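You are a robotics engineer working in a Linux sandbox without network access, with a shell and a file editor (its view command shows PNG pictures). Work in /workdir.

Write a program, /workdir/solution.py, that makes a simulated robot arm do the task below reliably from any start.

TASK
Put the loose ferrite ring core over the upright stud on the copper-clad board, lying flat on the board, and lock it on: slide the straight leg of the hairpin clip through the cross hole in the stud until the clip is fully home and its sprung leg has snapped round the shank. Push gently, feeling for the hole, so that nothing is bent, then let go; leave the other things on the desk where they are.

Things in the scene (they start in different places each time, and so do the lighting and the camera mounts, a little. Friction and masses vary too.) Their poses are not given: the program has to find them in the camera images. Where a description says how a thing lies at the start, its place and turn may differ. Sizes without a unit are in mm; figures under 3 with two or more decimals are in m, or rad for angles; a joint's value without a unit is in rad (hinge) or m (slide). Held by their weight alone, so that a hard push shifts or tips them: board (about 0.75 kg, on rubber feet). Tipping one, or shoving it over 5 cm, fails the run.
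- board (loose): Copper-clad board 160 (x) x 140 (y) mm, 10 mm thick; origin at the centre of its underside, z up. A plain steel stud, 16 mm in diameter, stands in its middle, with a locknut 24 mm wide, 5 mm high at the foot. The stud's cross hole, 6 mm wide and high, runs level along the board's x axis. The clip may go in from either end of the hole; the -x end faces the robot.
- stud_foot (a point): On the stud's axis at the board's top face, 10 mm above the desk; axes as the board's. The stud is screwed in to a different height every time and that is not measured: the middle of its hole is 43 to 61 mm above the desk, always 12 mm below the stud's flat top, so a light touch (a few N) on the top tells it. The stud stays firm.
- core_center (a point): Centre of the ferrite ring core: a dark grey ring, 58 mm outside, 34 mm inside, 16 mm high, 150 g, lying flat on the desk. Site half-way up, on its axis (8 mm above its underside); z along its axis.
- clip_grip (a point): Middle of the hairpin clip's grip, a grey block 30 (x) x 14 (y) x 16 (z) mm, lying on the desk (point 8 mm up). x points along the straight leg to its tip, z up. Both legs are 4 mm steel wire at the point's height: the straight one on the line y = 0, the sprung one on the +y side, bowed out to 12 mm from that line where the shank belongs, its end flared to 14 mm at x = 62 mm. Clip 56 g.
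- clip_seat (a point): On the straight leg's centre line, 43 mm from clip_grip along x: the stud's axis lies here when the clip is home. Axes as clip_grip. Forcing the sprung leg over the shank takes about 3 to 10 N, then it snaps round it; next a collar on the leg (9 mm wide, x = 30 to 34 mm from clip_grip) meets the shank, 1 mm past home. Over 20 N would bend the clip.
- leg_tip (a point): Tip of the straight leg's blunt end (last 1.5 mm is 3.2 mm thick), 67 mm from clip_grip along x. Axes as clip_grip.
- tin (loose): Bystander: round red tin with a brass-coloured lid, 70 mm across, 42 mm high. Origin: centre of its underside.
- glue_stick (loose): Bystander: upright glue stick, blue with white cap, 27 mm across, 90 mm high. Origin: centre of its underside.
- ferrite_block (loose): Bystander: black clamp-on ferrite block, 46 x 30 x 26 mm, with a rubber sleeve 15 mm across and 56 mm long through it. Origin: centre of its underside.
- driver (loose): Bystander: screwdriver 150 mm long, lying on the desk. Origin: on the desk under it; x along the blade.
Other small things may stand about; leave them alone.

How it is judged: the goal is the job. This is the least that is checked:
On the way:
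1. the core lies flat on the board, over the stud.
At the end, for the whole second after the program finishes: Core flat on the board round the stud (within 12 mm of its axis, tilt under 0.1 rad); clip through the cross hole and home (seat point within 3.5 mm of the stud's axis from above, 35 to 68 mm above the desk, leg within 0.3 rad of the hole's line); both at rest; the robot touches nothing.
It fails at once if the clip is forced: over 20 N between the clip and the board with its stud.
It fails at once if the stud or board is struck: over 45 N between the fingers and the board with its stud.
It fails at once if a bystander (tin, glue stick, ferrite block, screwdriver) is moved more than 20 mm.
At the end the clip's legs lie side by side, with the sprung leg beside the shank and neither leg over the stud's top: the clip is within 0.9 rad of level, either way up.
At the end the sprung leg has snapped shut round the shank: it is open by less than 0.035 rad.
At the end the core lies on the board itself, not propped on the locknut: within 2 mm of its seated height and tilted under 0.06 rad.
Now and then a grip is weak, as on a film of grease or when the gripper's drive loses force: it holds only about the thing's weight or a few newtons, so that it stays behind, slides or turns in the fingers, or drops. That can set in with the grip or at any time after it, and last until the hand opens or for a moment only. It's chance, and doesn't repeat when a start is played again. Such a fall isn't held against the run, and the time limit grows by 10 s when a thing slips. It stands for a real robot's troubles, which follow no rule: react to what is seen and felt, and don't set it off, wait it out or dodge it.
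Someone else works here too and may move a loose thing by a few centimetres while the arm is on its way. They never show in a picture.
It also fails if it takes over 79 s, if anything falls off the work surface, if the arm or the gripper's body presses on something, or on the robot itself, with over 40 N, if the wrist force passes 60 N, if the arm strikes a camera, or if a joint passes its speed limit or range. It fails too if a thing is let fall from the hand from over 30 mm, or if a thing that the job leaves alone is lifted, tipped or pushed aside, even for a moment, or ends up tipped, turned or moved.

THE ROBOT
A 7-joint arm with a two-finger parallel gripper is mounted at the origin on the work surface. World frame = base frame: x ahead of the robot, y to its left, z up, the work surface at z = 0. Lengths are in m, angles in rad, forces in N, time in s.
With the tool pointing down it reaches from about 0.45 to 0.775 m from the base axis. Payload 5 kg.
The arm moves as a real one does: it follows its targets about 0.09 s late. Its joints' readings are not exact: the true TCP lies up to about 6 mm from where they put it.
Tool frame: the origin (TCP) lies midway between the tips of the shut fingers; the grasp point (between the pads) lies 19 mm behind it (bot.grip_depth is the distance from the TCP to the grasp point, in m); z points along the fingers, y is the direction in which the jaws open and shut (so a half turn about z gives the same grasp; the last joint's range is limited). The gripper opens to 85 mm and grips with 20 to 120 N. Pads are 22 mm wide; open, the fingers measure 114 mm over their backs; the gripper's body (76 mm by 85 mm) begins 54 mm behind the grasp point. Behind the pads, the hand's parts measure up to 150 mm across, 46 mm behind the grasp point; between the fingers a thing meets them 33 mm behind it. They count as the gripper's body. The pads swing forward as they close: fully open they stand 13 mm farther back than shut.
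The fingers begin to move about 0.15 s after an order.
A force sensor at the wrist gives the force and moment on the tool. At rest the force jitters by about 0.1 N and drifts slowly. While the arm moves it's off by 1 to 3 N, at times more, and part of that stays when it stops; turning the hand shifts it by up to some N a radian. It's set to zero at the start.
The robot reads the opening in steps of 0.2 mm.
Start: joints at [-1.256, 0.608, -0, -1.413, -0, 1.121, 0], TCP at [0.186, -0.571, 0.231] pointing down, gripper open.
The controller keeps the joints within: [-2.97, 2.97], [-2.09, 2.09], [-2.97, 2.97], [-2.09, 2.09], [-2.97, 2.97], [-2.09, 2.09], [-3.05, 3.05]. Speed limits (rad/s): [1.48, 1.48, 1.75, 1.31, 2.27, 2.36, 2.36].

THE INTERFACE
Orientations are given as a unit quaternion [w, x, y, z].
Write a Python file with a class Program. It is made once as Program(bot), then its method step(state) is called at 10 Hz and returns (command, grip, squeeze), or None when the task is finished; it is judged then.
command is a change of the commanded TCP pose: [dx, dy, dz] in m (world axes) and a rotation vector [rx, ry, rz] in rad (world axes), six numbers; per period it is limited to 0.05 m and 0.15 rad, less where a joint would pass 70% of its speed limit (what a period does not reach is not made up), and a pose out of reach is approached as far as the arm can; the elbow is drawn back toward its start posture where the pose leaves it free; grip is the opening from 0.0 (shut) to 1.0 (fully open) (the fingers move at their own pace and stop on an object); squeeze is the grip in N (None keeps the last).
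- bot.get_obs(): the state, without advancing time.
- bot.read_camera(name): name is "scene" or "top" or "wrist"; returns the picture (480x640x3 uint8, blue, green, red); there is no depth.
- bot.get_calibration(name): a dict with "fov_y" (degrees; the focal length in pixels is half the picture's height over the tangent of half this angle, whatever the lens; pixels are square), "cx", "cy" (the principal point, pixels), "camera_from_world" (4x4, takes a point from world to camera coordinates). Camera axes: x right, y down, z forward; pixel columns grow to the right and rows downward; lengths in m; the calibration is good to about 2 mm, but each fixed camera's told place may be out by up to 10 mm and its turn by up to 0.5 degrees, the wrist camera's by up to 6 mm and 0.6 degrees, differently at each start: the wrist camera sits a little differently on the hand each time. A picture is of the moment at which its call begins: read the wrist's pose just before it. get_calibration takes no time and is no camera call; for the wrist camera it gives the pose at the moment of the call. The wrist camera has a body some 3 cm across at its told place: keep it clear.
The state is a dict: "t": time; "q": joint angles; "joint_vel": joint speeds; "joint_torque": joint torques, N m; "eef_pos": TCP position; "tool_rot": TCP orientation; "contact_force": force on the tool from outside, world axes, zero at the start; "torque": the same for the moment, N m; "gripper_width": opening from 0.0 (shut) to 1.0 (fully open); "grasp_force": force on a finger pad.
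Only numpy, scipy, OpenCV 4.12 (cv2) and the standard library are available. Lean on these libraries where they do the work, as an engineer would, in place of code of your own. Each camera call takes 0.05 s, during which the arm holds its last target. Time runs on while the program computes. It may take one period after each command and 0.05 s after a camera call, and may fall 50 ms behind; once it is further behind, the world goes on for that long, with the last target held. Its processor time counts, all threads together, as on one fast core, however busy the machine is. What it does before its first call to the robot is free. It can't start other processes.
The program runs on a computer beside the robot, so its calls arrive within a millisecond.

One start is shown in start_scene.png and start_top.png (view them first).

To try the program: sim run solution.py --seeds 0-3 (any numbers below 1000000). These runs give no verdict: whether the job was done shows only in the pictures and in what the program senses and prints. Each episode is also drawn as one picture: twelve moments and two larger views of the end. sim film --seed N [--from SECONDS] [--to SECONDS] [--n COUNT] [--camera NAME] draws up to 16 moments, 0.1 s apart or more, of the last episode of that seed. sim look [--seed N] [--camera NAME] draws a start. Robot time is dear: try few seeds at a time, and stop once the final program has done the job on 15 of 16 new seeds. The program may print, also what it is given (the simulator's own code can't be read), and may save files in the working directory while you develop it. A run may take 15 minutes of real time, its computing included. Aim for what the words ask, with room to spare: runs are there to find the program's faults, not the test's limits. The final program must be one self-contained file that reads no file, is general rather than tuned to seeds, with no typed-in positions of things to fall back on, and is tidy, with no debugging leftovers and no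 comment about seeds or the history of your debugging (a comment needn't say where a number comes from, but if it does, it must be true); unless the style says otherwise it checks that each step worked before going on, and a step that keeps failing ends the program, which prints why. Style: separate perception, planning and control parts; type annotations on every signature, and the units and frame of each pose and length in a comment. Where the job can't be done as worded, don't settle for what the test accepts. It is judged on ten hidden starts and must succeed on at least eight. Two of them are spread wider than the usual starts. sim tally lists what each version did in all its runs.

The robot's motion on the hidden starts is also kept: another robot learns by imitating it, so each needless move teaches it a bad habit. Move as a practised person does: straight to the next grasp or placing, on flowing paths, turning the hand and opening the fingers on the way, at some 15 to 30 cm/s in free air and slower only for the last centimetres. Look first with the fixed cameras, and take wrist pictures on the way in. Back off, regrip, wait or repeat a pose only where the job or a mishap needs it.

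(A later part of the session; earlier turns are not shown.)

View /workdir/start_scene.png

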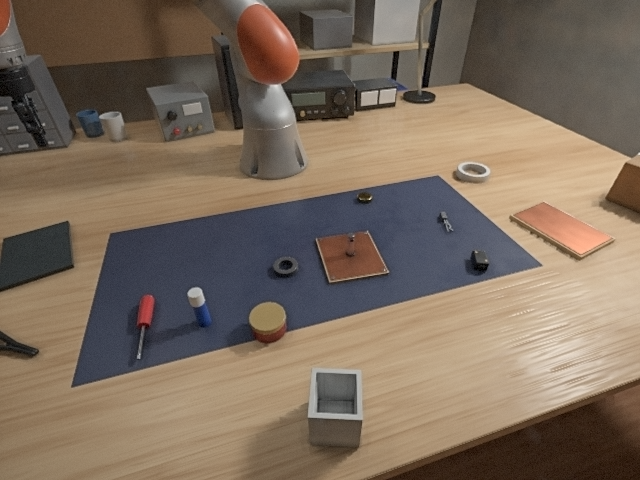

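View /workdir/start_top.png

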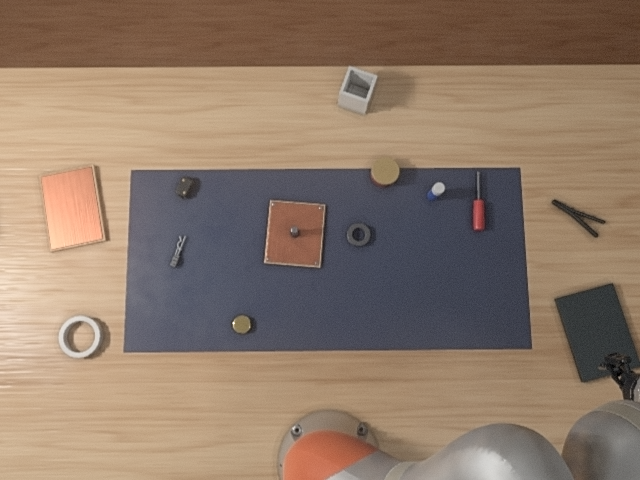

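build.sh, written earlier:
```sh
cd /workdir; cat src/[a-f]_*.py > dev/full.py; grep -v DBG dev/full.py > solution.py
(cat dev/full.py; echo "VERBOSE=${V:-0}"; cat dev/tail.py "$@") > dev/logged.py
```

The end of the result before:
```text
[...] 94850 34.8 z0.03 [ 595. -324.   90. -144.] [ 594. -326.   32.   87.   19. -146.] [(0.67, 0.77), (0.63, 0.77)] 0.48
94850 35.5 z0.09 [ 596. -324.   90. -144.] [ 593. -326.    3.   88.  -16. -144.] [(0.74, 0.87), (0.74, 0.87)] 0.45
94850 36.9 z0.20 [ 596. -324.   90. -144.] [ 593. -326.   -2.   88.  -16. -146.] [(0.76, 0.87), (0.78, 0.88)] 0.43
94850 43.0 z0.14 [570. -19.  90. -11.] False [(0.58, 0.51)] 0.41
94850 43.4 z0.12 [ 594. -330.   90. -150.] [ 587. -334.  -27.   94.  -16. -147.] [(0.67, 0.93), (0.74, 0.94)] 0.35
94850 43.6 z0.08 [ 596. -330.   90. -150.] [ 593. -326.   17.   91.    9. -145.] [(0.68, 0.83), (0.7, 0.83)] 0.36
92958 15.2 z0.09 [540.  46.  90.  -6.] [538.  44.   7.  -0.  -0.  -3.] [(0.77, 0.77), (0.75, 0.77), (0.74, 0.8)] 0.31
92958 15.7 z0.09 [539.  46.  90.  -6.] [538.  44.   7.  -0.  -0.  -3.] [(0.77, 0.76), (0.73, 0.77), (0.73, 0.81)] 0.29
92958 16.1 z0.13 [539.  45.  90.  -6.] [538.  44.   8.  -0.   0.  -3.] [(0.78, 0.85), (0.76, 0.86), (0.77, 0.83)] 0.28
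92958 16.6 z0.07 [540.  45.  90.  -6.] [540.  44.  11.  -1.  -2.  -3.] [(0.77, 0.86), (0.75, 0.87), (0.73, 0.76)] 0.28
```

```bash
cd /workdir && wc -l src/* && cat src/a_head.py src/b_vision.py
```

```bash
cd /workdir && cat src/c_find.py src/d_plan.py
```

```bash
cd /workdir && cat src/e_control.py src/f_task.py
```

```bash
cd /workdir && cat dev/build.sh dev/tail.py dev/fault.py dev/f1.py dev/ed.py dev/u.py dev/t9.py dev/fin.py dev/tr.py; sim tally
```

```text
  125 src/a_head.py
  292 src/b_vision.py
  243 src/c_find.py
  178 src/d_plan.py
  131 src/e_control.py
  415 src/f_task.py
 1384 total
"""Put a ferrite ring core over a stud and lock it on with a hairpin clip.

Units are m, rad, N and s unless a comment says px. A pose is a 4x4 matrix from a thing's own
frame to the world frame (the robot's base frame, as its joint readings give it) unless a comment
names another frame. The file has four parts: perception, planning, control, and the task itself.
"""
from __future__ import annotations

import copy
import functools
from collections import deque
from dataclasses import dataclass
from typing import Any, Callable, Generator, Optional, Sequence, Union

import cv2
import numpy as np
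from scipy.interpolate import BPoly
from scipy.optimize import least_squares
from scipy.spatial.transform import Rotation

cv2.setNumThreads(1)

Array = np.ndarray
MM = 0.001
UP = np.array([0.0, 0.0, 1.0])
JAW_AXIS = np.array([0.0, 1.0, 0.0])     # tool frame

# Sizes of the things (m), each in its own frame.
BOARD_HALF = (80 * MM, 70 * MM)
BOARD_MARGIN = 2.4 * MM                  # bare strip round the copper
BOARD_TOP = 10 * MM                      # above the desk
STUD_RADIUS = 8 * MM
STUD_TOP_RANGE = (55 * MM, 73 * MM)      # above the desk
HOLE_BELOW_TOP = 12 * MM
NUT_PLAY = 5 * MM                        # how far off the axis the core can lie round the locknut
CORE_RADIUS = 29 * MM
CORE_RIMS = (28.4 * MM, 17.4 * MM)       # radii of its flat face, inside the rounded edges
HALF_HEIGHT = 8 * MM                     # of the core and of the clip's grip block
BLOCK_HALF = (15 * MM, 7 * MM)
WIRE_RADIUS = 2 * MM
COLLAR_RADIUS = 4.5 * MM
COLLAR_X = (30 * MM, 34 * MM)
SEAT_X = 43 * MM
TIP_X = 67 * MM
SPRUNG_LEG = MM * np.array([(17, 5.8), (31, 6.6), (34.3, 5), (38, 8.7), (43, 10), (48, 8.7), (51.7, 5), (60, 12)])

REACH = (0.36, 0.83)                     # where things are looked for: distance from the base axis

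# The hand (m, tool frame).
FULL_OPENING = 85 * MM
PAD_HALF_WIDTH = 11 * MM
PAD_THICKNESS = 7.7 * MM
TIP_OVERHANG = 3.9 * MM                  # the fingertips meet a surface this far beyond where pictures put them


def make_pose(position: Sequence[float], yaw: float = 0.0, roll: float = 0.0) -> Array:
    """Pose at `position` (m), rolled about its own x axis and yawed about the vertical (rad)."""
    pose = np.eye(4)
    pose[:3, :3] = Rotation.from_euler("xz", [roll, yaw]).as_matrix()
    pose[:3, 3] = position
    return pose


def transform(pose: Array, points: Any) -> Array:
    """Points (m) given in the pose's own frame, in its parent frame."""
    return np.asarray(points, float) @ pose[:3, :3].T + pose[:3, 3]


def shifted(pose: Array, shift: Any) -> Array:
    """The pose moved by `shift` (m, parent axes)."""
    moved = pose.copy()
    moved[:3, 3] += shift
    return moved


def nudged(pose: Array, change: Array) -> Array:
    """The pose moved (m) and turned about its own origin (rotation vector, rad), in its parent's axes."""
    moved = shifted(pose, change[:3])
    moved[:3, :3] = Rotation.from_rotvec(change[3:]).as_matrix() @ pose[:3, :3]
    return moved


def change_between(start: Array, end: Array) -> Array:
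    """The shift (m) and rotation vector (rad) that `nudged` needs to take one pose to another."""
    return np.append(end[:3, 3] - start[:3, 3], Rotation.from_matrix(end[:3, :3] @ start[:3, :3].T).as_rotvec())


def turned(pose: Array, angle: float, axis: Array = UP) -> Array:
    """The pose turned by `angle` (rad) about an axis (parent's axes) through its own origin."""
    return nudged(pose, np.append(np.zeros(3), angle * axis))


def yaw_of(pose: Array) -> float:
    """Heading (rad) of the pose's x axis about the parent's z axis."""
    return float(np.arctan2(pose[1, 0], pose[0, 0]))


def tilt_of(pose: Array) -> float:
    """Angle (rad) between the pose's z axis and the parent's, either way up."""
    return float(np.arccos(min(1.0, abs(pose[2, 2]))))


def wrap(angle: float) -> float:
    """The same angle (rad) within half a turn of zero."""
    return (angle + np.pi) % (2 * np.pi) - np.pi


def unit(vectors: Array) -> Array:
    """Vectors scaled to length one along the last axis."""
    return vectors / np.maximum(np.linalg.norm(vectors, axis=-1, keepdims=True), 1e-12)


def tool_pose(state: dict[str, Any]) -> Array:
    """Pose of the TCP (m, world frame) in a robot state."""
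    pose = make_pose(state["eef_pos"])
    pose[:3, :3] = Rotation.from_quat(state["tool_rot"], scalar_first=True).as_matrix()
    return pose


def pad_setback(opening: float) -> float:
    """How far (m) the fingertips stand behind the TCP at a given opening (m)."""
    return float(np.interp(opening, MM * np.array([0, 14, 30, 45, 58, 72, 85]),
                           MM * np.array([0, 0, 0.8, 2.6, 5.0, 8.6, 13.0])))


# ======================================================================================
# Perception
# ======================================================================================

# An outline takes the camera's position (m, the thing's frame) and gives the edges to be seen
# from there: rows of a point (m) followed by its tangent, in the thing's frame.
Outline = Callable[[Array], Array]
Radius = Union[float, tuple[float, float]]   # m: how far to search, or how far along x and along y


def line_edge(start: Any, end: Any, spacing: float) -> Array:
    """Edge rows along a straight line, about `spacing` apart (m, the thing's frame)."""
    start, end = np.asarray(start, float), np.asarray(end, float)
    count = max(2, round(np.linalg.norm(end - start) / spacing))
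    points = start + np.outer((np.arange(count) + 0.5) / count, end - start)
    return np.hstack([points, np.tile(unit(end - start), (count, 1))])


def circle_edge(radius: float, height: float, count: int) -> Array:
    """Edge rows round a circle about the z axis (m, the thing's frame)."""
    angle = np.linspace(0, 2 * np.pi, count, endpoint=False)
    cos, sin = np.cos(angle), np.sin(angle)
    return np.c_[radius * cos, radius * sin, np.full(count, height), -sin, cos, np.zeros(count)]


def pads_outline(eye: Array) -> Array:
    """The ends of the fully open pads (m, tool frame)."""
    tip, front, back = -pad_setback(FULL_OPENING), PAD_HALF_WIDTH, -8.8 * MM   # the rubber face is narrower
    edges = []
    for side in (-1, 1):
        inner, outer = side * FULL_OPENING / 2, side * (FULL_OPENING / 2 + PAD_THICKNESS)
        edges += [line_edge((front, inner + side * 2 * MM, tip), (front, outer - side * MM, tip), 0.5 * MM),
                  line_edge((7 * MM, inner, tip), (-6 * MM, inner, tip), MM),
                  line_edge((back, inner, tip - 5 * MM), (back, inner, tip - 20 * MM), MM),
                  line_edge((front, outer, tip - MM), (front, outer, tip - 8 * MM), MM)]
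    return np.vstack(edges)


def core_outline(eye: Array) -> Array:
    """The rims of the core's upper face, and its lower rims where its walls show (m, core_center frame)."""
    edges = []
    for radius, count, outward in ((CORE_RIMS[0], 72, 1), (CORE_RIMS[1], 48, -1)):
        lower = circle_edge(radius, -HALF_HEIGHT, count)
        facing = outward * (unit(lower[:, :2]) * unit(eye - lower[:, :3])[:, :2]).sum(axis=1)
        edges += [circle_edge(radius, HALF_HEIGHT, count), lower[facing > 0.15]]
    return np.vstack(edges)


def stud_outline(eye: Array) -> Array:
    """The rim of the stud's top (m, from the middle of that top)."""
    return circle_edge(STUD_RADIUS, 0.0, 60)


@functools.cache
def rectangle_edges(inset: float) -> Array:
    """Edge rows round the board's upper face, `inset` inside its rim (m, board frame)."""
    corners = np.array([(1, 1, 1), (-1, 1, 1), (-1, -1, 1), (1, -1, 1)]) * (
        BOARD_HALF[0] - inset, BOARD_HALF[1] - inset, BOARD_TOP)
    return np.vstack([line_edge(corners[i - 1], corners[i], 4 * MM) for i in range(4)])


def board_outline(eye: Array) -> Array:
    """The rim of the board's upper face (m, board frame)."""
    return rectangle_edges(0.0)


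def copper_outline(eye: Array) -> Array:
    """The rim of the board's copper (m, board frame)."""
    return rectangle_edges(BOARD_MARGIN)


@functools.cache
def clip_wires(sprung: bool) -> tuple[Array, Array]:
    """Edge rows along the centre lines of the clip's round parts, and their radii (m, clip_grip frame)."""
    bends = np.pad(SPRUNG_LEG, ((0, 0), (0, 1))) if sprung else []
    parts = [((18 * MM, 0, 0), (28 * MM, 0, 0), WIRE_RADIUS),
             ((COLLAR_X[0] + 0.5 * MM, 0, 0), (COLLAR_X[1] - 0.5 * MM, 0, 0), COLLAR_RADIUS),
             ((36 * MM, 0, 0), (TIP_X - 2 * MM, 0, 0), WIRE_RADIUS),
             *((start, end, WIRE_RADIUS) for start, end in zip(bends, bends[1:]))]
    rows = [line_edge(start, end, 1.5 * MM) for start, end, _ in parts]
    return np.vstack(rows), np.repeat([radius for _, _, radius in parts], [len(each) for each in rows])


@functools.cache
def clip_corners(on_side: bool, face: int, flank: int) -> Array:
    """Edge rows of the clip's tip, collar and block (m, clip_grip frame).

    The camera looks at the block's z face, or its y face if `on_side`; `face` is that face's sign,
    and `flank` the sign of the long face that shows beside it, or 0.
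    """
    length, (width, height) = BLOCK_HALF[0], (HALF_HEIGHT, BLOCK_HALF[1]) if on_side else (BLOCK_HALF[1], HALF_HEIGHT)
    top, collar = face * (height - 0.5 * MM), face * (COLLAR_RADIUS - 0.3 * MM)   # the edges are rounded
    edges = [line_edge((TIP_X, -MM, 0), (TIP_X, MM, 0), 0.5 * MM),
             line_edge((COLLAR_X[0], -2.5 * MM, collar), (COLLAR_X[0], 2.5 * MM, collar), MM),
             line_edge((-length, 2 * MM - width, top), (-length, width - 2 * MM, top), 1.5 * MM)]
    for side in (-1, 1):
        y, z = side * width, -top if side == flank else top
        edges.append(line_edge((2 * MM - length, y, z), (length - 2 * MM, y, z), 1.5 * MM))
    if on_side:
        return np.vstack(edges)[:, [0, 2, 1, 3, 5, 4]]
    if face > 0:   # three dark grooves across the upper face
        edges += [line_edge((x, -4 * MM, height), (x, 4 * MM, height), 2 * MM) for x in MM * np.array([-10, -8, -1, 1, 8, 10])]
    return np.vstack(edges)


def clip_outline(eye: Array, sprung: bool = True) -> Array:
    """Legs, collar and grip block of the clip (m, clip_grip frame)."""
    axes, radii = clip_wires(sprung)
    sides = np.zeros_like(axes)
    sides[:, :3] = radii[:, None] * unit(np.cross(axes[:, 3:], axes[:, :3] - eye))
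    on_side = bool(abs(eye[1]) > 1.5 * abs(eye[2]))
    above, beside = (eye[1], eye[2]) if on_side else (eye[2], eye[1])
    flank = int(np.sign(beside)) if abs(beside) > BLOCK_HALF[1] else 0
    return np.vstack([axes + sides, axes - sides, clip_corners(on_side, 1 if above > 0 else -1, flank)])


def rigid_clip_outline(eye: Array) -> Array:
    """The clip without its sprung leg, which the stud may be bending (m, clip_grip frame)."""
    return clip_outline(eye, sprung=False)


@dataclass
class Sighting:
    """A thing found in a picture."""
    pose: Array      # m, in the frame of the view that saw it
    quality: float   # 0 to 1: how well its outline matched


class View:
    """One picture, with the camera's place in some frame (the view's frame)."""

    def __init__(self, picture: Array, intrinsics: Array, camera_from_frame: Array) -> None:
        self.picture = picture
        self.smooth = cv2.GaussianBlur(picture.astype(np.float32), (0, 0), 0.8)
        self.clear = np.pad(np.ones(np.subtract(picture.shape[:2], 8), np.uint8), 4)   # 0 where nothing shows
        self.intrinsics = intrinsics                  # px
        self.camera_from_frame = camera_from_frame    # m

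    @property
    def eye(self) -> Array:
        """The camera's position (m, view's frame)."""
        return -self.camera_from_frame[:3, 3] @ self.camera_from_frame[:3, :3]

    def within(self, pose: Array) -> View:
        """The same picture, with the own frame of `pose` (m, view's frame) as its frame."""
        view = copy.copy(self)
        view.camera_from_frame = self.camera_from_frame @ pose
        return view

    def without(self, solids: Sequence[Array]) -> View:
        """The same view less what is behind some convex solids, each given by points (m, view's frame)."""
        view = copy.copy(self)
        view.clear = self.clear.copy()
        for points in solids:
            hull = cv2.convexHull(np.rint(self.project(points)).astype(np.int32))
            cv2.fillConvexPoly(view.clear, hull, 0)
            cv2.polylines(view.clear, [hull], True, 0, 6)
        return view

    def copper(self) -> View:
        """The same view with brightness standing for how copper-red each pixel is."""
        _, green, red = cv2.split(self.picture.astype(np.float32) + 8)
        redness = np.clip(((red - green) / (red + green) - 0.03) * 900, 0, 255).astype(np.uint8)
        view = View(cv2.merge([redness] * 3), self.intrinsics, self.camera_from_frame)
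        view.clear = self.clear
        return view

    def project(self, points: Array) -> Array:
        """Picture positions (px) of points (m, view's frame)."""
        rays = transform(self.camera_from_frame, points) @ self.intrinsics.T
        return rays[..., :2] / np.maximum(rays[..., 2:], MM)

    def pixels_per_metre(self, point: Array) -> float:
        """The picture's scale at a point (m, view's frame)."""
        return float(self.intrinsics[0, 0] / np.linalg.norm(self.eye - point))

    def sees(self, points: Array) -> Array:
        """Which points (m, view's frame) are in the picture and not hidden."""
        column, row = np.rint(self.project(points)).astype(int).T
        height, width = self.clear.shape
        return self.clear[row.clip(0, height - 1), column.clip(0, width - 1)] > 0

    def edges(self, outline: Outline, pose: Array) -> tuple[Array, Array]:
        """Points (m) and tangents of an outline at a pose, all in the view's frame."""
        rows = outline(transform(np.linalg.inv(pose), self.eye))
        return transform(pose, rows[:, :3]), rows[:, 3:] @ pose[:3, :3].T

    def share_seen(self, outline: Outline, pose: Array) -> float:
        """Share of an outline at a pose (m, view's frame) that this picture can show."""
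        return float(self.sees(self.edges(outline, pose)[0]).mean())

    def plan(self, centre: Array, span: Array, cell: float) -> tuple[Array, Array]:
        """The picture and its `clear` mask, redrawn square-on to the level plane through `centre`.

        They reach `span` cells (along x, along y) of size `cell` (m) each way from `centre`
        (m, view's frame); columns run along x and rows along y.
        """
        x, y = centre[:2] - span * cell
        grid = np.array([[cell, 0, x], [0, cell, y], [0, 0, centre[2]], [0, 0, 1]])
        mapping, size = self.intrinsics @ self.camera_from_frame[:3] @ grid, (2 * span + 1).tolist()
        shrink = cell * self.intrinsics[0, 0] / abs(self.eye[2] - centre[2])
        source = cv2.GaussianBlur(self.picture, (0, 0), 0.45 * shrink) if shrink > 1.2 else self.picture
        flags = cv2.INTER_LINEAR | cv2.WARP_INVERSE_MAP
        return (cv2.warpPerspective(source, mapping, size, flags=flags, borderMode=cv2.BORDER_REPLICATE),
                cv2.warpPerspective(self.clear, mapping, size, flags=flags))


def edge_directions(plan: Array) -> Array:
    """Doubled-angle edge direction of each cell: length near one on an edge, whichever side is lighter."""
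    gx = cv2.Sobel(plan, cv2.CV_32F, 1, 0, scale=1 / 8)
    gy = cv2.Sobel(plan, cv2.CV_32F, 0, 1, scale=1 / 8)
    xx, yy, xy = (cv2.transform(product, np.ones((1, 3))) for product in (gx * gx, gy * gy, gx * gy))
    noise_floor = 60.0
    return cv2.GaussianBlur(np.dstack([xx - yy, 2 * xy]) / (xx + yy + noise_floor)[..., None], (0, 0), 0.7)


def search(view: View, outline: Outline, guesses: Sequence[Array], radius: Radius, cell: float) -> Sighting:
    """The best match of guessed poses slid up to `radius` (m) along x and y, in steps of `cell` (m).

    The guesses (m, view's frame) are all at about one place.
    """
    eye, shapes = view.eye, [view.edges(outline, guess) for guess in guesses]
    centre = np.append(shapes[0][0][:, :2].mean(axis=0), np.median(shapes[0][0][:, 2]))
    flat = [(eye + (points - eye) * (centre[2] - eye[2]) / (points[:, 2:] - eye[2]) - centre)[:, :2] / cell
            for points, _ in shapes]
    half = np.abs(np.vstack(flat)).max(axis=0).astype(int) + 2
    span = np.rint(np.broadcast_to(radius, 2) / cell).astype(int)
    plan, clear = view.plan(centre, half + span, cell)
    field = edge_directions(plan) * clear[..., None]
    matches = []
    for guess, cells, (points, tangents) in zip(guesses, flat, shapes):
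        along = tangents - (points - eye) * tangents[:, 2:] / (points[:, 2:] - eye[2])
        angle = 2 * np.arctan2(along[:, 1], along[:, 0])
        template = np.zeros((*(2 * half[::-1] + 1), 2), np.float32)
        column, row = np.rint(cells + half).astype(int).T
        np.add.at(template, (row, column), -np.c_[np.cos(angle), np.sin(angle)] / len(angle))
        _, score, _, offset = cv2.minMaxLoc(cv2.matchTemplate(field, template, cv2.TM_CCORR))
        matches.append(Sighting(shifted(guess, cell * np.append(offset - span, 0)), score))
    best = max(matches, key=lambda match: match.quality)
    return Sighting(best.pose, best.quality / max(0.5, view.share_seen(outline, best.pose)))


def nearest_edges(view: View, pixels: Array, normals: Array, reach: float) -> tuple[Array, Array]:
    """Distance (px) along each normal to the best edge within `reach` (px), and whether there is one."""
    steps = np.arange(-reach - 1, reach + 1.01, 0.5)
    where = (pixels[:, None] + steps[:, None] * normals[:, None]).astype(np.float32)
    profile = cv2.remap(view.smooth, where, None, cv2.INTER_CUBIC, borderMode=cv2.BORDER_REPLICATE)
    slope, steps = np.linalg.norm(profile[:, 2:] - profile[:, :-2], axis=2), steps[1:-1]
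    before, middle, after = slope[:, :-2], slope[:, 1:-1], slope[:, 2:]
    peaks = np.where((middle >= before) & (middle > after), middle, 0.0)
    pick = np.arange(len(pixels)), np.argmax(np.sqrt(peaks) * np.exp(-(steps[1:-1] / reach) ** 2), axis=1)
    bend = np.minimum(before[pick] - 2 * middle[pick] + after[pick], -1e-6)
    least_slope = 5.0
    return steps[1:-1][pick[1]] + 0.25 * (before[pick] - after[pick]) / bend, peaks[pick] > least_slope


def fit(view: View, outline: Outline, guess: Array, spread: Sequence[float], reaches: Sequence[float]) -> Sighting:
    """Refine a pose (view's frame) on the picture's edges, looking `reaches` (px) either side in turn.

    `spread` is how far the guess may be out: along x, y, z (m) and about them (rad).
    """
    scale, change, quality = np.asarray(spread, float), np.zeros(6), 0.0
    for reach in reaches:
        pose = nudged(guess, change * scale)
        points, tangents = view.edges(outline, pose)
        seen = view.sees(points)
        if seen.mean() < 0.25:
            return Sighting(guess, 0.0)
        points, tangents = points[seen], tangents[seen]
        pixels = view.project(points)
        normals = unit(view.project(points + 0.1 * MM * tangents) - pixels)[:, ::-1] * (1, -1)
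        offsets, found = nearest_edges(view, pixels, normals, reach)
        per_metre = np.stack([((view.project(points + 0.1 * MM * axis) - pixels) * normals).sum(1)
                              for axis in np.eye(3)], axis=1) / (0.1 * MM)
        slopes = (np.hstack([per_metre, np.cross(points - pose[:3, 3], per_metre)]) * scale)[found]
        prior_weight = 0.4
        matrix = np.vstack([slopes, prior_weight * np.eye(6)])
        wanted = np.append(offsets[found], -prior_weight * change)
        result = least_squares(lambda step: matrix @ step - wanted, np.zeros(6), jac=lambda step: matrix.copy(),
                               loss="cauchy", f_scale=0.3 * reach, max_nfev=12)
        change += result.x
        near = max(0.8, 0.4 * MM * view.pixels_per_metre(pose[:3, 3]))
        quality = float((np.abs(result.fun[:-6]) < near).sum() / len(points))
    return Sighting(nudged(guess, change * scale), quality)


def intrinsics_of(calibration: dict[str, Any], picture: Array) -> Array:
    """The camera matrix (px)."""
    focal = picture.shape[0] / 2 / np.tan(np.radians(calibration["fov_y"]) / 2)
    return np.array([[focal, 0, calibration["cx"]], [0, focal, calibration["cy"]], [0, 0, 1]])
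```

```text
DBG=[]
LIKELY, SURE = 0.45, 0.45   # search scores: enough for a thing expected there, and to tell it from others
FIXED = 1e-5   # a spread (m or rad) that keeps a coordinate as it was guessed


def locate(view: View, outline: Outline, stages: Sequence[tuple[Sequence[Array], Radius, float]],
           spread: Sequence[float], least_score: float = LIKELY) -> Optional[Array]:
    """A thing's pose (m, view's frame), or None. Each stage is the guesses, radius and cell of a wider search."""
    for guesses, radius, cell in stages:
        rough = search(view, outline, guesses, radius, cell)
        if rough.quality > least_score:
            first_reach = max(2.5, 1.8 * cell * view.pixels_per_metre(rough.pose[:3, 3]))
            fine = fit(view, outline, rough.pose, spread, (first_reach, 2.0, 1.5))
            DBG.append((round(rough.quality,2),round(fine.quality,2)))
            if rough.quality + fine.quality > 1.2 and view.share_seen(outline, fine.pose) > 0.4:
                return fine.pose
    return None


def fan(pose: Array, half_angle: float, step: float, axis: Array = UP) -> list[Array]:
    """The pose, and copies turned about an axis by up to `half_angle` either way, `step` apart (rad)."""
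    count = round(half_angle / step)
    return [turned(pose, step * i, axis) for i in sorted(range(-count, count + 1), key=abs)]


def locate_core(view: View, guess: Array, radius: float = 0.07) -> Optional[Array]:
    """The lying core's pose near a guess (m, world frame), from a wrist view."""
    return locate(view, core_outline, [([guess], radius, MM)], [3 * MM] * 3 + [FIXED] * 3)


def locate_clip(view: View, guess: Array, radius: float = 0.07) -> Optional[Array]:
    """The lying clip's pose near a guess (m, world frame), from a wrist view."""
    stages = [(fan(guess, 0.14, 0.07), 0.02, MM), (fan(guess, 0.54, 0.09), radius, 1.2 * MM)]
    return locate(view, clip_outline, stages, [3 * MM] * 3 + [FIXED, FIXED, 0.04])


def locate_board(view: View, guess: Array) -> Optional[Array]:
    """The board's pose near a guess (m, world frame), from a wrist view."""
    stages = [(fan(guess, 0.04, 0.04), 0.024, 2 * MM), (fan(guess, 0.4, 0.05), 0.08, 2.5 * MM)]
    spread = [3 * MM] * 3 + [FIXED, FIXED, 0.03]
    pose = locate(view.copper(), copper_outline, stages, spread)
    return locate(view, board_outline, stages, spread) if pose is None else pose   # glare bleaches the copper


def locate_stud(view: View, guess: Array, radius: float) -> Optional[Array]:
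    """The middle of the stud's top (m, world frame), at the height of a guess and within `radius` (m) of it."""
    pose = locate(view, stud_outline, [([make_pose(guess)], radius, 0.4 * MM)], [MM, MM] + [FIXED] * 4)
    return None if pose is None else pose[:3, 3]


def measure_stud(view: View, board: Array) -> Optional[float]:
    """Height (m) of the stud's top above the board's underside, if the view is slanted enough to tell."""
    sight = unit(view.eye - transform(board, (0, 0, STUD_TOP_RANGE[0])))
    if np.linalg.norm(sight[:2]) < 0.2:
        return None
    tops = [shifted(board, height * UP) for height in np.arange(STUD_TOP_RANGE[0], STUD_TOP_RANGE[1] + MM, MM)]
    pose = locate(view, stud_outline, [(tops, MM, 0.5 * MM)], [0.03 * MM, 0.03 * MM, 3 * MM] + [FIXED] * 3)
    return None if pose is None else float(pose[2, 3] - board[2, 3])


def stud_solid(top: Array, length: float) -> Array:
    """Points (m, world frame) that span the stud from its top down by `length` (m)."""
    return top + np.vstack([circle_edge(STUD_RADIUS, z, 16)[:, :3] for z in (0.0, -length)])


def locate_in_hand(view: View, outline: Outline, guess: Array) -> Optional[Array]:
    """Pose (m, tool frame) of a thing between the pads, however it has slid on them or turned about the jaw axis."""
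    sunk = [shifted(guess, depth * MM * UP) for depth in (0, 5, 10)]
    stages = [(fan(guess, 0.07, 0.07, JAW_AXIS), (3 * MM, 0.0), 0.6 * MM),
              ([each for pose in sunk for each in fan(pose, 1.5, 0.1, JAW_AXIS)], (12 * MM, 0.0), 0.8 * MM)]
    return locate(view, outline, stages, [MM, 0.3 * MM, MM, FIXED, 0.02, 0.01])


def locate_held_leg(view: View, guess: Array) -> Optional[Array]:
    """Pose (m, tool frame) of the held clip at the height and pitch of a guess: where its straight leg points."""
    centred = turned(shifted(guess, -guess[1, 3] * JAW_AXIS), -yaw_of(guess))   # as the pads hold it
    stages = [(fan(centred, 0.007, 0.007), (14 * MM, 0.0), 0.4 * MM)]
    return locate(view, rigid_clip_outline, stages, [MM, 0.3 * MM, FIXED, FIXED, FIXED, 0.005])


def locate_threaded_clip(view: View, top: Array, board: Array, roll: float) -> Optional[Array]:
    """Pose (m, world frame) of a clip that hangs in the hole of the stud whose top is at `top`, or None."""
    hole = make_pose(top - HOLE_BELOW_TOP * UP, yaw_of(board))
    guesses = [turned(hole, yaw) @ turned(np.eye(4), -sag, JAW_AXIS) @ make_pose((-back, 0, 0), 0.0, roll + lean)
               for back, sag in ((SEAT_X, 0.12), (SEAT_X + 11 * MM, 0.14))
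               for yaw in (0.0, -0.05, 0.05, -0.1, 0.1) for lean in (0.0, -0.3, 0.3)]
    view = view.without([stud_solid(top, HOLE_BELOW_TOP - WIRE_RADIUS)])
    pose = locate(view, rigid_clip_outline, [(guesses, 8 * MM, 0.7 * MM)], [MM, MM, FIXED, FIXED, FIXED, 0.03])
    if pose is None:
        return None
    along, aside, _ = transform(np.linalg.inv(pose), hole[:3, 3])
    return pose if along < TIP_X + 2 * MM and abs(aside) < 3 * MM else None


def locate_fallen(view: View, outline: Outline, rough: Array, rolls: Sequence[float]) -> Optional[Array]:
    """Pose (m, world frame) of a thing roughly found at desk level, at one of the given rolls (rad).

    It may lie on the board or lean on something.
    """
    toward_eye = (view.eye - rough[:3, 3]) / (view.eye[2] - rough[2, 3])
    guesses = [each for rise in MM * np.arange(0, 29, 7) for turn in (0.0, -0.06, 0.06) for roll in rolls
               for each in fan(make_pose(rough[:3, 3] + rise * toward_eye, yaw_of(rough) + turn, roll), 0.3, 0.15,
                               np.cross(UP, rough[:3, 0]))]
    return locate(view, outline, [(guesses, 8 * MM, MM)], [3 * MM] * 3 + [0.005] * 2 + [0.02], SURE)


def tint_of(picture: Array) -> Array:
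    """How blue (positive) or red (negative) each pixel is, whatever its brightness."""
    blue, _, red = cv2.split(picture.astype(np.float32) + 4)
    return (blue - red) / (blue + red)


class Survey:
    """The desk as one view shows it from above: rough poses of the things (m, world frame), and the clutter."""

    CELL = 2.5 * MM

    def __init__(self, view: View) -> None:
        self.view = view
        self.centre = np.array([0.5, 0.0, BOARD_TOP])   # m, world frame: the plan covers the reach ahead of the robot
        self.span = np.rint(np.array([0.42, 0.7]) / self.CELL).astype(int)
        self.plan, clear = view.plan(self.centre, self.span, self.CELL)
        self.cells = self.place(np.dstack(np.indices(clear.shape)[::-1]))
        distance = np.linalg.norm(self.cells, axis=2)
        self.usable = (clear > 0) & (distance > REACH[0]) & (distance < REACH[1] + 0.1)
        self.reachable = self.usable & (distance < REACH[1])
        self.tint = tint_of(self.plan)
        light, disc = cv2.cvtColor(self.plan, cv2.COLOR_BGR2GRAY), cv2.getStructuringElement(cv2.MORPH_ELLIPSE, (11, 11))
        relief = np.maximum(*(cv2.morphologyEx(light, way, disc) for way in (cv2.MORPH_TOPHAT, cv2.MORPH_BLACKHAT)))
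        self.narrow_grey = np.clip(relief / 40, 0, 1).astype(np.float32) * np.exp(-(self.tint / 0.09) ** 4) * clear

    def place(self, cell: Any) -> Array:
        """Position (m, world x and y) of a column and row."""
        return self.centre[:2] + (np.asarray(cell) - self.span) * self.CELL

    def grey_spots(self, shapes: Sequence[Array], count: int) -> list[tuple[Array, int, float]]:
        """Best matches of shapes with the narrow grey things in view: position (m), shape's index, score."""
        scores = np.array([cv2.filter2D(self.narrow_grey, -1, shape) for shape in shapes])
        best, spots = scores.max(axis=0) * self.reachable, []
        for _ in range(count):
            _, score, _, (column, row) = cv2.minMaxLoc(best)
            spots.append((self.place((column, row)), int(scores[:, row, column].argmax()), score))
            cv2.circle(best, (column, row), round(0.04 / self.CELL), 0.0, -1)
        return spots

    def shape(self, inside: Callable[[Array, Array], Array], angle: float = 0.0) -> Array:
        """Kernel that gives the mean on a shape less the mean just round it; `inside` takes x and y (m)."""
        y, x = self.CELL * np.mgrid[-24:25, -24:25]
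        body = inside(x * np.cos(angle) + y * np.sin(angle), y * np.cos(angle) - x * np.sin(angle)).astype(np.uint8)
        border = cv2.dilate(body, cv2.getStructuringElement(cv2.MORPH_ELLIPSE, (11, 11))) - body
        return (body / body.sum() - border / border.sum()).astype(np.float32)

    def core(self) -> Optional[Array]:
        """The core's pose."""
        best = search(self.view, core_outline, [make_pose((*self.centre[:2], HALF_HEIGHT))], (0.36, 0.66), 2 * MM)
        return best.pose if best.quality > 0.55 else None

    def clip(self, rolls: Sequence[float] = (0.0,)) -> Optional[Array]:
        """The clip's pose, lying at one of the given rolls (rad)."""
        half_length, angles = (TIP_X + BLOCK_HALF[0]) / 2, np.linspace(0, np.pi, 12, endpoint=False)
        bars = [self.shape(lambda x, y: (abs(x) < half_length) & (abs(y) < 8 * MM), angle) for angle in angles]
        matches = []
        for spot, index, score in self.grey_spots(bars, 4):
            middles = [make_pose((*spot, HALF_HEIGHT), angles[index] + flip, roll)
                       for flip in (0.0, np.pi) for roll in rolls]
            guesses = [each @ make_pose((half_length - TIP_X, 0, 0))
                       for middle in middles for each in fan(middle, 0.2, 0.1)]
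            match = search(self.view, clip_outline, guesses, 0.015, 1.5 * MM)
            matches.append(Sighting(match.pose, match.quality + 0.5 * score))
        best = max(matches, key=lambda match: match.quality)
        return best.pose if best.quality > 0.55 else None

    def board(self) -> Optional[Array]:
        """The board's pose, with its x axis pointing away from the robot."""
        redness = self.view.copper().plan(self.centre, self.span, self.CELL)[0][..., 0]
        patches, _ = cv2.findContours(((redness > 70) & self.usable).astype(np.uint8), cv2.RETR_EXTERNAL,
                                      cv2.CHAIN_APPROX_SIMPLE)
        matches = []
        for patch in patches:
            middle, _, degrees = cv2.minAreaRect(patch)
            spot = self.place(middle)
            if cv2.contourArea(patch) * self.CELL ** 2 > 0.005 and np.linalg.norm(spot) < REACH[1]:
                guesses = [each for quarter in (0, 90)
                           for each in fan(make_pose((*spot, 0), np.radians(degrees + quarter)), 0.1, 0.05)]
                matches.append(search(self.view, board_outline, guesses, 0.05, self.CELL))
        best = max(matches, key=lambda match: match.quality, default=None)
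        if best is None or best.quality < 0.4:
            return None
        return best.pose if best.pose[:2, 0] @ best.pose[:2, 3] > 0 else turned(best.pose, np.pi)

    def clutter(self) -> Array:
        """Positions (m, world x and y) covered by anything but bare desk or shadow."""
        ground = cv2.medianBlur(self.plan, 45)
        lighter = (self.plan.astype(np.float32) - ground).mean(axis=2) > 25
        mat_coloured = (self.tint > 0.05) & (self.tint < 0.22)
        marked = (lighter | (np.abs(self.tint - tint_of(ground)) > 0.07)) & ~mat_coloured & self.usable
        return self.cells[cv2.morphologyEx(marked.astype(np.uint8), cv2.MORPH_OPEN, np.ones((3, 3))) > 0]


def hand_solids(opening: float) -> list[Array]:
    """Corners (m, tool frame) of convex solids that cover the hand's parts in view, at a given opening (m)."""
    tip, inner = -pad_setback(opening), opening / 2
    knuckle, palm = tip - 42 * MM, -72 * MM
    finger = [(11 * MM, y, z) for y in (inner, inner + 14 * MM) for z in (tip, knuckle)]
    linkage = [(14 * MM, inner, knuckle), (14 * MM, inner + 40 * MM, knuckle),
               (19 * MM, 7 * MM, palm - 18 * MM), (19 * MM, 75 * MM, palm - 18 * MM)]
    body = [(11 * MM, y, z) for y in (0.0, 43 * MM) for z in (palm, palm - 18 * MM)]
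    return [np.vstack([np.multiply(corners, (x, side, 1)) for x in (1, -1)])
            for corners in (finger, linkage, body) for side in (1, -1)]


class Cameras:
    """Takes the pictures, and corrects the wrist camera's told place by where it sees the pads."""

    def __init__(self, bot: Any) -> None:
        self.bot = bot
        self.mount_error = np.eye(4)   # m: the tool's pose, as seen, in the told tool frame

    def take(self, name: str) -> View:
        """A view in the world frame, as the named camera is told to be."""
        calibration = self.bot.get_calibration(name)
        picture = self.bot.read_camera(name)
        return View(picture, intrinsics_of(calibration, picture), np.asarray(calibration["camera_from_world"]))

    def calibrate_wrist(self) -> bool:
        """Find the fully open pads in the wrist picture; says whether that worked."""
        view, tool = self.wrist(masked=False)
        guesses = [make_pose((0, 0, depth * MM)) for depth in (0, -2, 2, -4, 4, -6, 6)]
        pose = locate(view.within(tool), pads_outline, [(guesses, 12 * MM, 0.5 * MM)], [3 * MM] * 3 + [FIXED] * 3)
        if pose is not None:
            self.mount_error = self.mount_error @ pose
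        return pose is not None

    def wrist(self, masked: bool = True) -> tuple[View, Array]:
        """A wrist view in the world frame, and the TCP's pose (m, world frame) at that moment."""
        state = self.bot.get_obs()
        tool = tool_pose(state)
        view = self.take("wrist").within(tool @ self.mount_error)
        if masked:
            view = view.without(hand_solids(state["gripper_width"] * FULL_OPENING))
        return view.within(np.linalg.inv(tool)), tool


# ======================================================================================
# Planning
# ======================================================================================

PERIOD = 0.1             # s
CRUISE_SPEED = 0.28      # m/s
CRUISE_HEIGHT = 0.145    # m: of the TCP; clears everything on the desk with a thing in hand
TOUCH_AHEAD = -3 * MM    # m: the leg's tip from the stud's axis when it touches the top
HOME = TIP_X - SEAT_X    # m: the leg's tip past the stud's axis when the clip is home
WRIST_RANGE = 2.95       # rad: how far the hand may be turned from pointing away from the base


@dataclass(frozen=True)
class Part:
    """A thing to be picked up, and how."""
    name: str
    outline: Outline
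    locate: Callable[[View, Array], Optional[Array]]
    spot: Callable[[Survey], Optional[Array]]   # finds it wherever and however it has fallen
    width: float                 # m, between the pads
    opening: float               # m, of the hand on its way in
    tip_height: float            # m, of the fingertips above the thing's underside
    squeeze: float               # N
    slide_limit: float           # m it may slide in the fingers before it needs a new grip
    turn_limit: float            # rad, likewise


# The core is held high up, which leaves room for the stud under the palm.
CORE = Part("core", core_outline, locate_core, Survey.core, width=2 * CORE_RADIUS, opening=78 * MM,
            tip_height=5.5 * MM, squeeze=22.0, slide_limit=7 * MM, turn_limit=0.25)
CLIP = Part("clip", clip_outline, locate_clip, lambda survey: survey.clip(rolls=(0.0, np.pi)),
            width=2 * BLOCK_HALF[1], opening=34 * MM, tip_height=2.5 * MM, squeeze=70.0,
            slide_limit=5 * MM, turn_limit=0.1)


def bearing(position: Array) -> float:
    """Direction (rad, about the world's z axis) of a position (m, world frame) from the base."""
    return float(np.arctan2(position[1], position[0]))


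def hand_down(position: Array, yaw: float) -> Array:
    """TCP pose (m, world frame) pointing down, with its x axis as near `yaw` (rad) as the wrist allows."""
    twist = np.clip(wrap(yaw - bearing(position)), -WRIST_RANGE, WRIST_RANGE)
    return make_pose(position, bearing(position) + twist, np.pi)


def grasp_pose(part: Part, pose: Array, yaw: float) -> Array:
    """TCP pose (m, world frame) for gripping a part that lies at `pose`, the hand turned to `yaw` (rad)."""
    tool = hand_down(pose[:3, 3], yaw)
    pitch = np.arcsin(pose[2, 0]) if part is CLIP else 0.0
    if abs(pitch) > 0.06:   # it leans on something or hangs in the hole: grip it square
        tool = turned(tool, np.clip(pitch, -0.35, 0.35), tool[:3, 1])
    back = part.tip_height - HALF_HEIGHT + TIP_OVERHANG - pad_setback(part.width)
    return shifted(tool, -back * tool[:3, 2])


def holding_pose(held: Array, point: Any, place: Array, yaw: float) -> Array:
    """TCP pose (m, world frame) that brings a held thing's `point` (m, its frame) to `place` (m, world frame).

    `held` is the thing's pose in the tool frame; its x axis is turned to `yaw` (rad).
    """
    tool = hand_down(place, yaw + yaw_of(held))
    return shifted(tool, place - transform(tool @ held, point))


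def hook_path() -> Array:
    """Places of the leg's tip, one per period, from the stud's top round its edge to the mouth of the hole.

    Rows are the distance along the hole and the height (m), from the middle of the stud's top.
    """
    mouth = -STUD_RADIUS - 2.5 * MM
    corners = np.array([(TOUCH_AHEAD, WIRE_RADIUS), (-8 * MM, 6 * MM), (-17 * MM, 5 * MM), (-13 * MM, -6 * MM),
                        (mouth - 2 * MM, -HOLE_BELOW_TOP), (mouth, -HOLE_BELOW_TOP)])
    return BPoly(corners[:, None], [0, 1])(np.linspace(0, 1, 9)[1:])


def push_speed(depth: float) -> float:
    """Speed (m/s) of the push with the tip `depth` (m) past the stud's axis: slow at the mouth and near home."""
    return float(np.interp(depth, MM * np.array([-5.5, -3, 19, 23]), [0.008, 0.017, 0.017, 0.008]))


def clear_yaw(position: Array, wanted: float, obstacles: Array) -> float:
    """The yaw (rad) nearest `wanted` at which the open hand at `position` stays clear of obstacles (m, world x, y)."""
    offsets = obstacles - position[:2]
    offsets = offsets[np.linalg.norm(offsets, axis=1) > CORE_RADIUS + 8 * MM]
    half_hand, room_wanted = np.array([20 * MM, 75 * MM]), 25 * MM

    def cost(yaw: float) -> float:
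        local = offsets @ make_pose((0, 0, 0), yaw)[:2, :2]
        room = np.linalg.norm(np.maximum(np.abs(local) - half_hand, 0), axis=1).min(initial=room_wanted)
        return abs(yaw - wanted) - 3 * room / room_wanted

    return float(min(wanted + np.linspace(-np.pi / 2, np.pi / 2, 25), key=cost))


class Trip:
    """One flowing move of the TCP: up and round the base in an arc, then straight down.

    The goal may be corrected under way. Poses are in m, world frame.
    """

    SPEED_UP, SLOW_DOWN, CORNERING, BRAKING = 0.7, 0.45, 0.9, 1.2   # m/s2
    TURN_RATE = 1.1                                                 # rad/s

    def __init__(self, start: Array, speed: float, goal: Array, drop: float, crest: float = CRUISE_HEIGHT,
                 drop_speed: float = 0.14) -> None:
        """`speed` is how fast the hand is rising; `drop` is the straight end, `crest` the arc's height (m, m/s)."""
        lift = np.array([0.0, 0.0, 1.0, 0.0])
        leave, last = self.polar(start), self.polar(goal)
        arrive = last + drop * lift
        across = np.linalg.norm(goal[:2, 3] - start[:2, 3])
        crest = min(crest, max(leave[2], arrive[2]) + across)
        high = [end + max(0.0, crest - end[2]) * lift for end in (leave, arrive)]
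        arc = BPoly(np.array([leave, high[0], high[0], high[1], high[1], arrive])[:, None], [0, 1])
        distance, angle, height, twist = np.vstack([arc(np.linspace(0, 1, 120, endpoint=False)),
                                                    np.linspace(arrive, last, 40)]).T
        path = np.c_[distance * np.cos(angle), distance * np.sin(angle), height, angle + twist]
        metric = np.array([1, 1, 1, CRUISE_SPEED / self.TURN_RATE])   # turning counts as way to go
        self.path = path[np.append(True, np.linalg.norm(np.diff(path * metric, axis=0), axis=1) > 1e-7)]
        legs = np.diff(self.path * metric, axis=0)
        lengths = np.linalg.norm(legs, axis=1)
        self.marks = np.append(0.0, np.cumsum(lengths))
        bend = np.linalg.norm(np.diff(unit(legs), axis=0), axis=1) / lengths[1:]
        self.limits = np.clip(np.sqrt(self.CORNERING / np.pad(bend + 1e-6, 1, mode="edge")), 0.14, CRUISE_SPEED)
        self.limits[self.marks >= self.marks[-1] - drop] = drop_speed
        self.limits[-1] = 0.015
        for i in reversed(range(len(lengths))):
            self.limits[i] = min(self.limits[i], np.sqrt(self.limits[i + 1] ** 2 + 2 * self.SLOW_DOWN * lengths[i]))
        self.way, self.speed = 0.0, speed
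        self.correction = change_between(self.planned(0.0), start)
        self.wanted = np.zeros(6)
        self.aim(goal)

    @staticmethod
    def polar(pose: Array) -> Array:
        """Distance (m) and bearing (rad) from the base, height (m), and the hand's turn from that bearing (rad)."""
        position = pose[:3, 3]
        return np.array([np.hypot(*position[:2]), bearing(position), position[2], wrap(yaw_of(pose) - bearing(position))])

    def planned(self, way: float) -> Array:
        """The uncorrected pose `way` (m) along the path."""
        *position, yaw = (np.interp(way, self.marks, column) for column in self.path.T)
        return make_pose(position, yaw, np.pi)

    def aim(self, goal: Array) -> None:
        """Bend the rest of the move toward a new goal."""
        self.wanted = change_between(self.planned(self.marks[-1]), goal)

    @property
    def remaining(self) -> float:
        """Way still to go (m)."""
        return float(self.marks[-1] - self.way)

    @property
    def unsettled(self) -> float:
        """How far (m) the fingers still are from the corrected path."""
        gap = self.wanted - self.correction
        return float(np.linalg.norm(gap[:3]) + 0.03 * np.linalg.norm(gap[3:]))

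    @property
    def done(self) -> bool:
        """Whether the goal has been given out."""
        return self.remaining <= 0 and self.unsettled < 1e-6

    def advance(self, wait: bool = False) -> Array:
        """The pose for the next period; `wait` brakes along the path while corrections go on."""
        tick = PERIOD / 10
        for _ in range(10):
            limit = 0.0 if wait else np.sqrt(np.interp(self.way, self.marks, self.limits ** 2))
            self.speed = np.clip(limit, self.speed - self.BRAKING * tick, self.speed + self.SPEED_UP * tick)
            self.way = min(self.marks[-1], self.way + self.speed * tick)
        gap = self.unsettled
        share = 1.0 if gap < 0.7 * MM else min(0.5, 9 * MM / gap)
        turn = np.linalg.norm(self.wanted[3:] - self.correction[3:])
        self.correction = self.correction + min(share, 0.08 / max(turn, 1e-9)) * (self.wanted - self.correction)
        return nudged(self.planned(self.way), self.correction)
```

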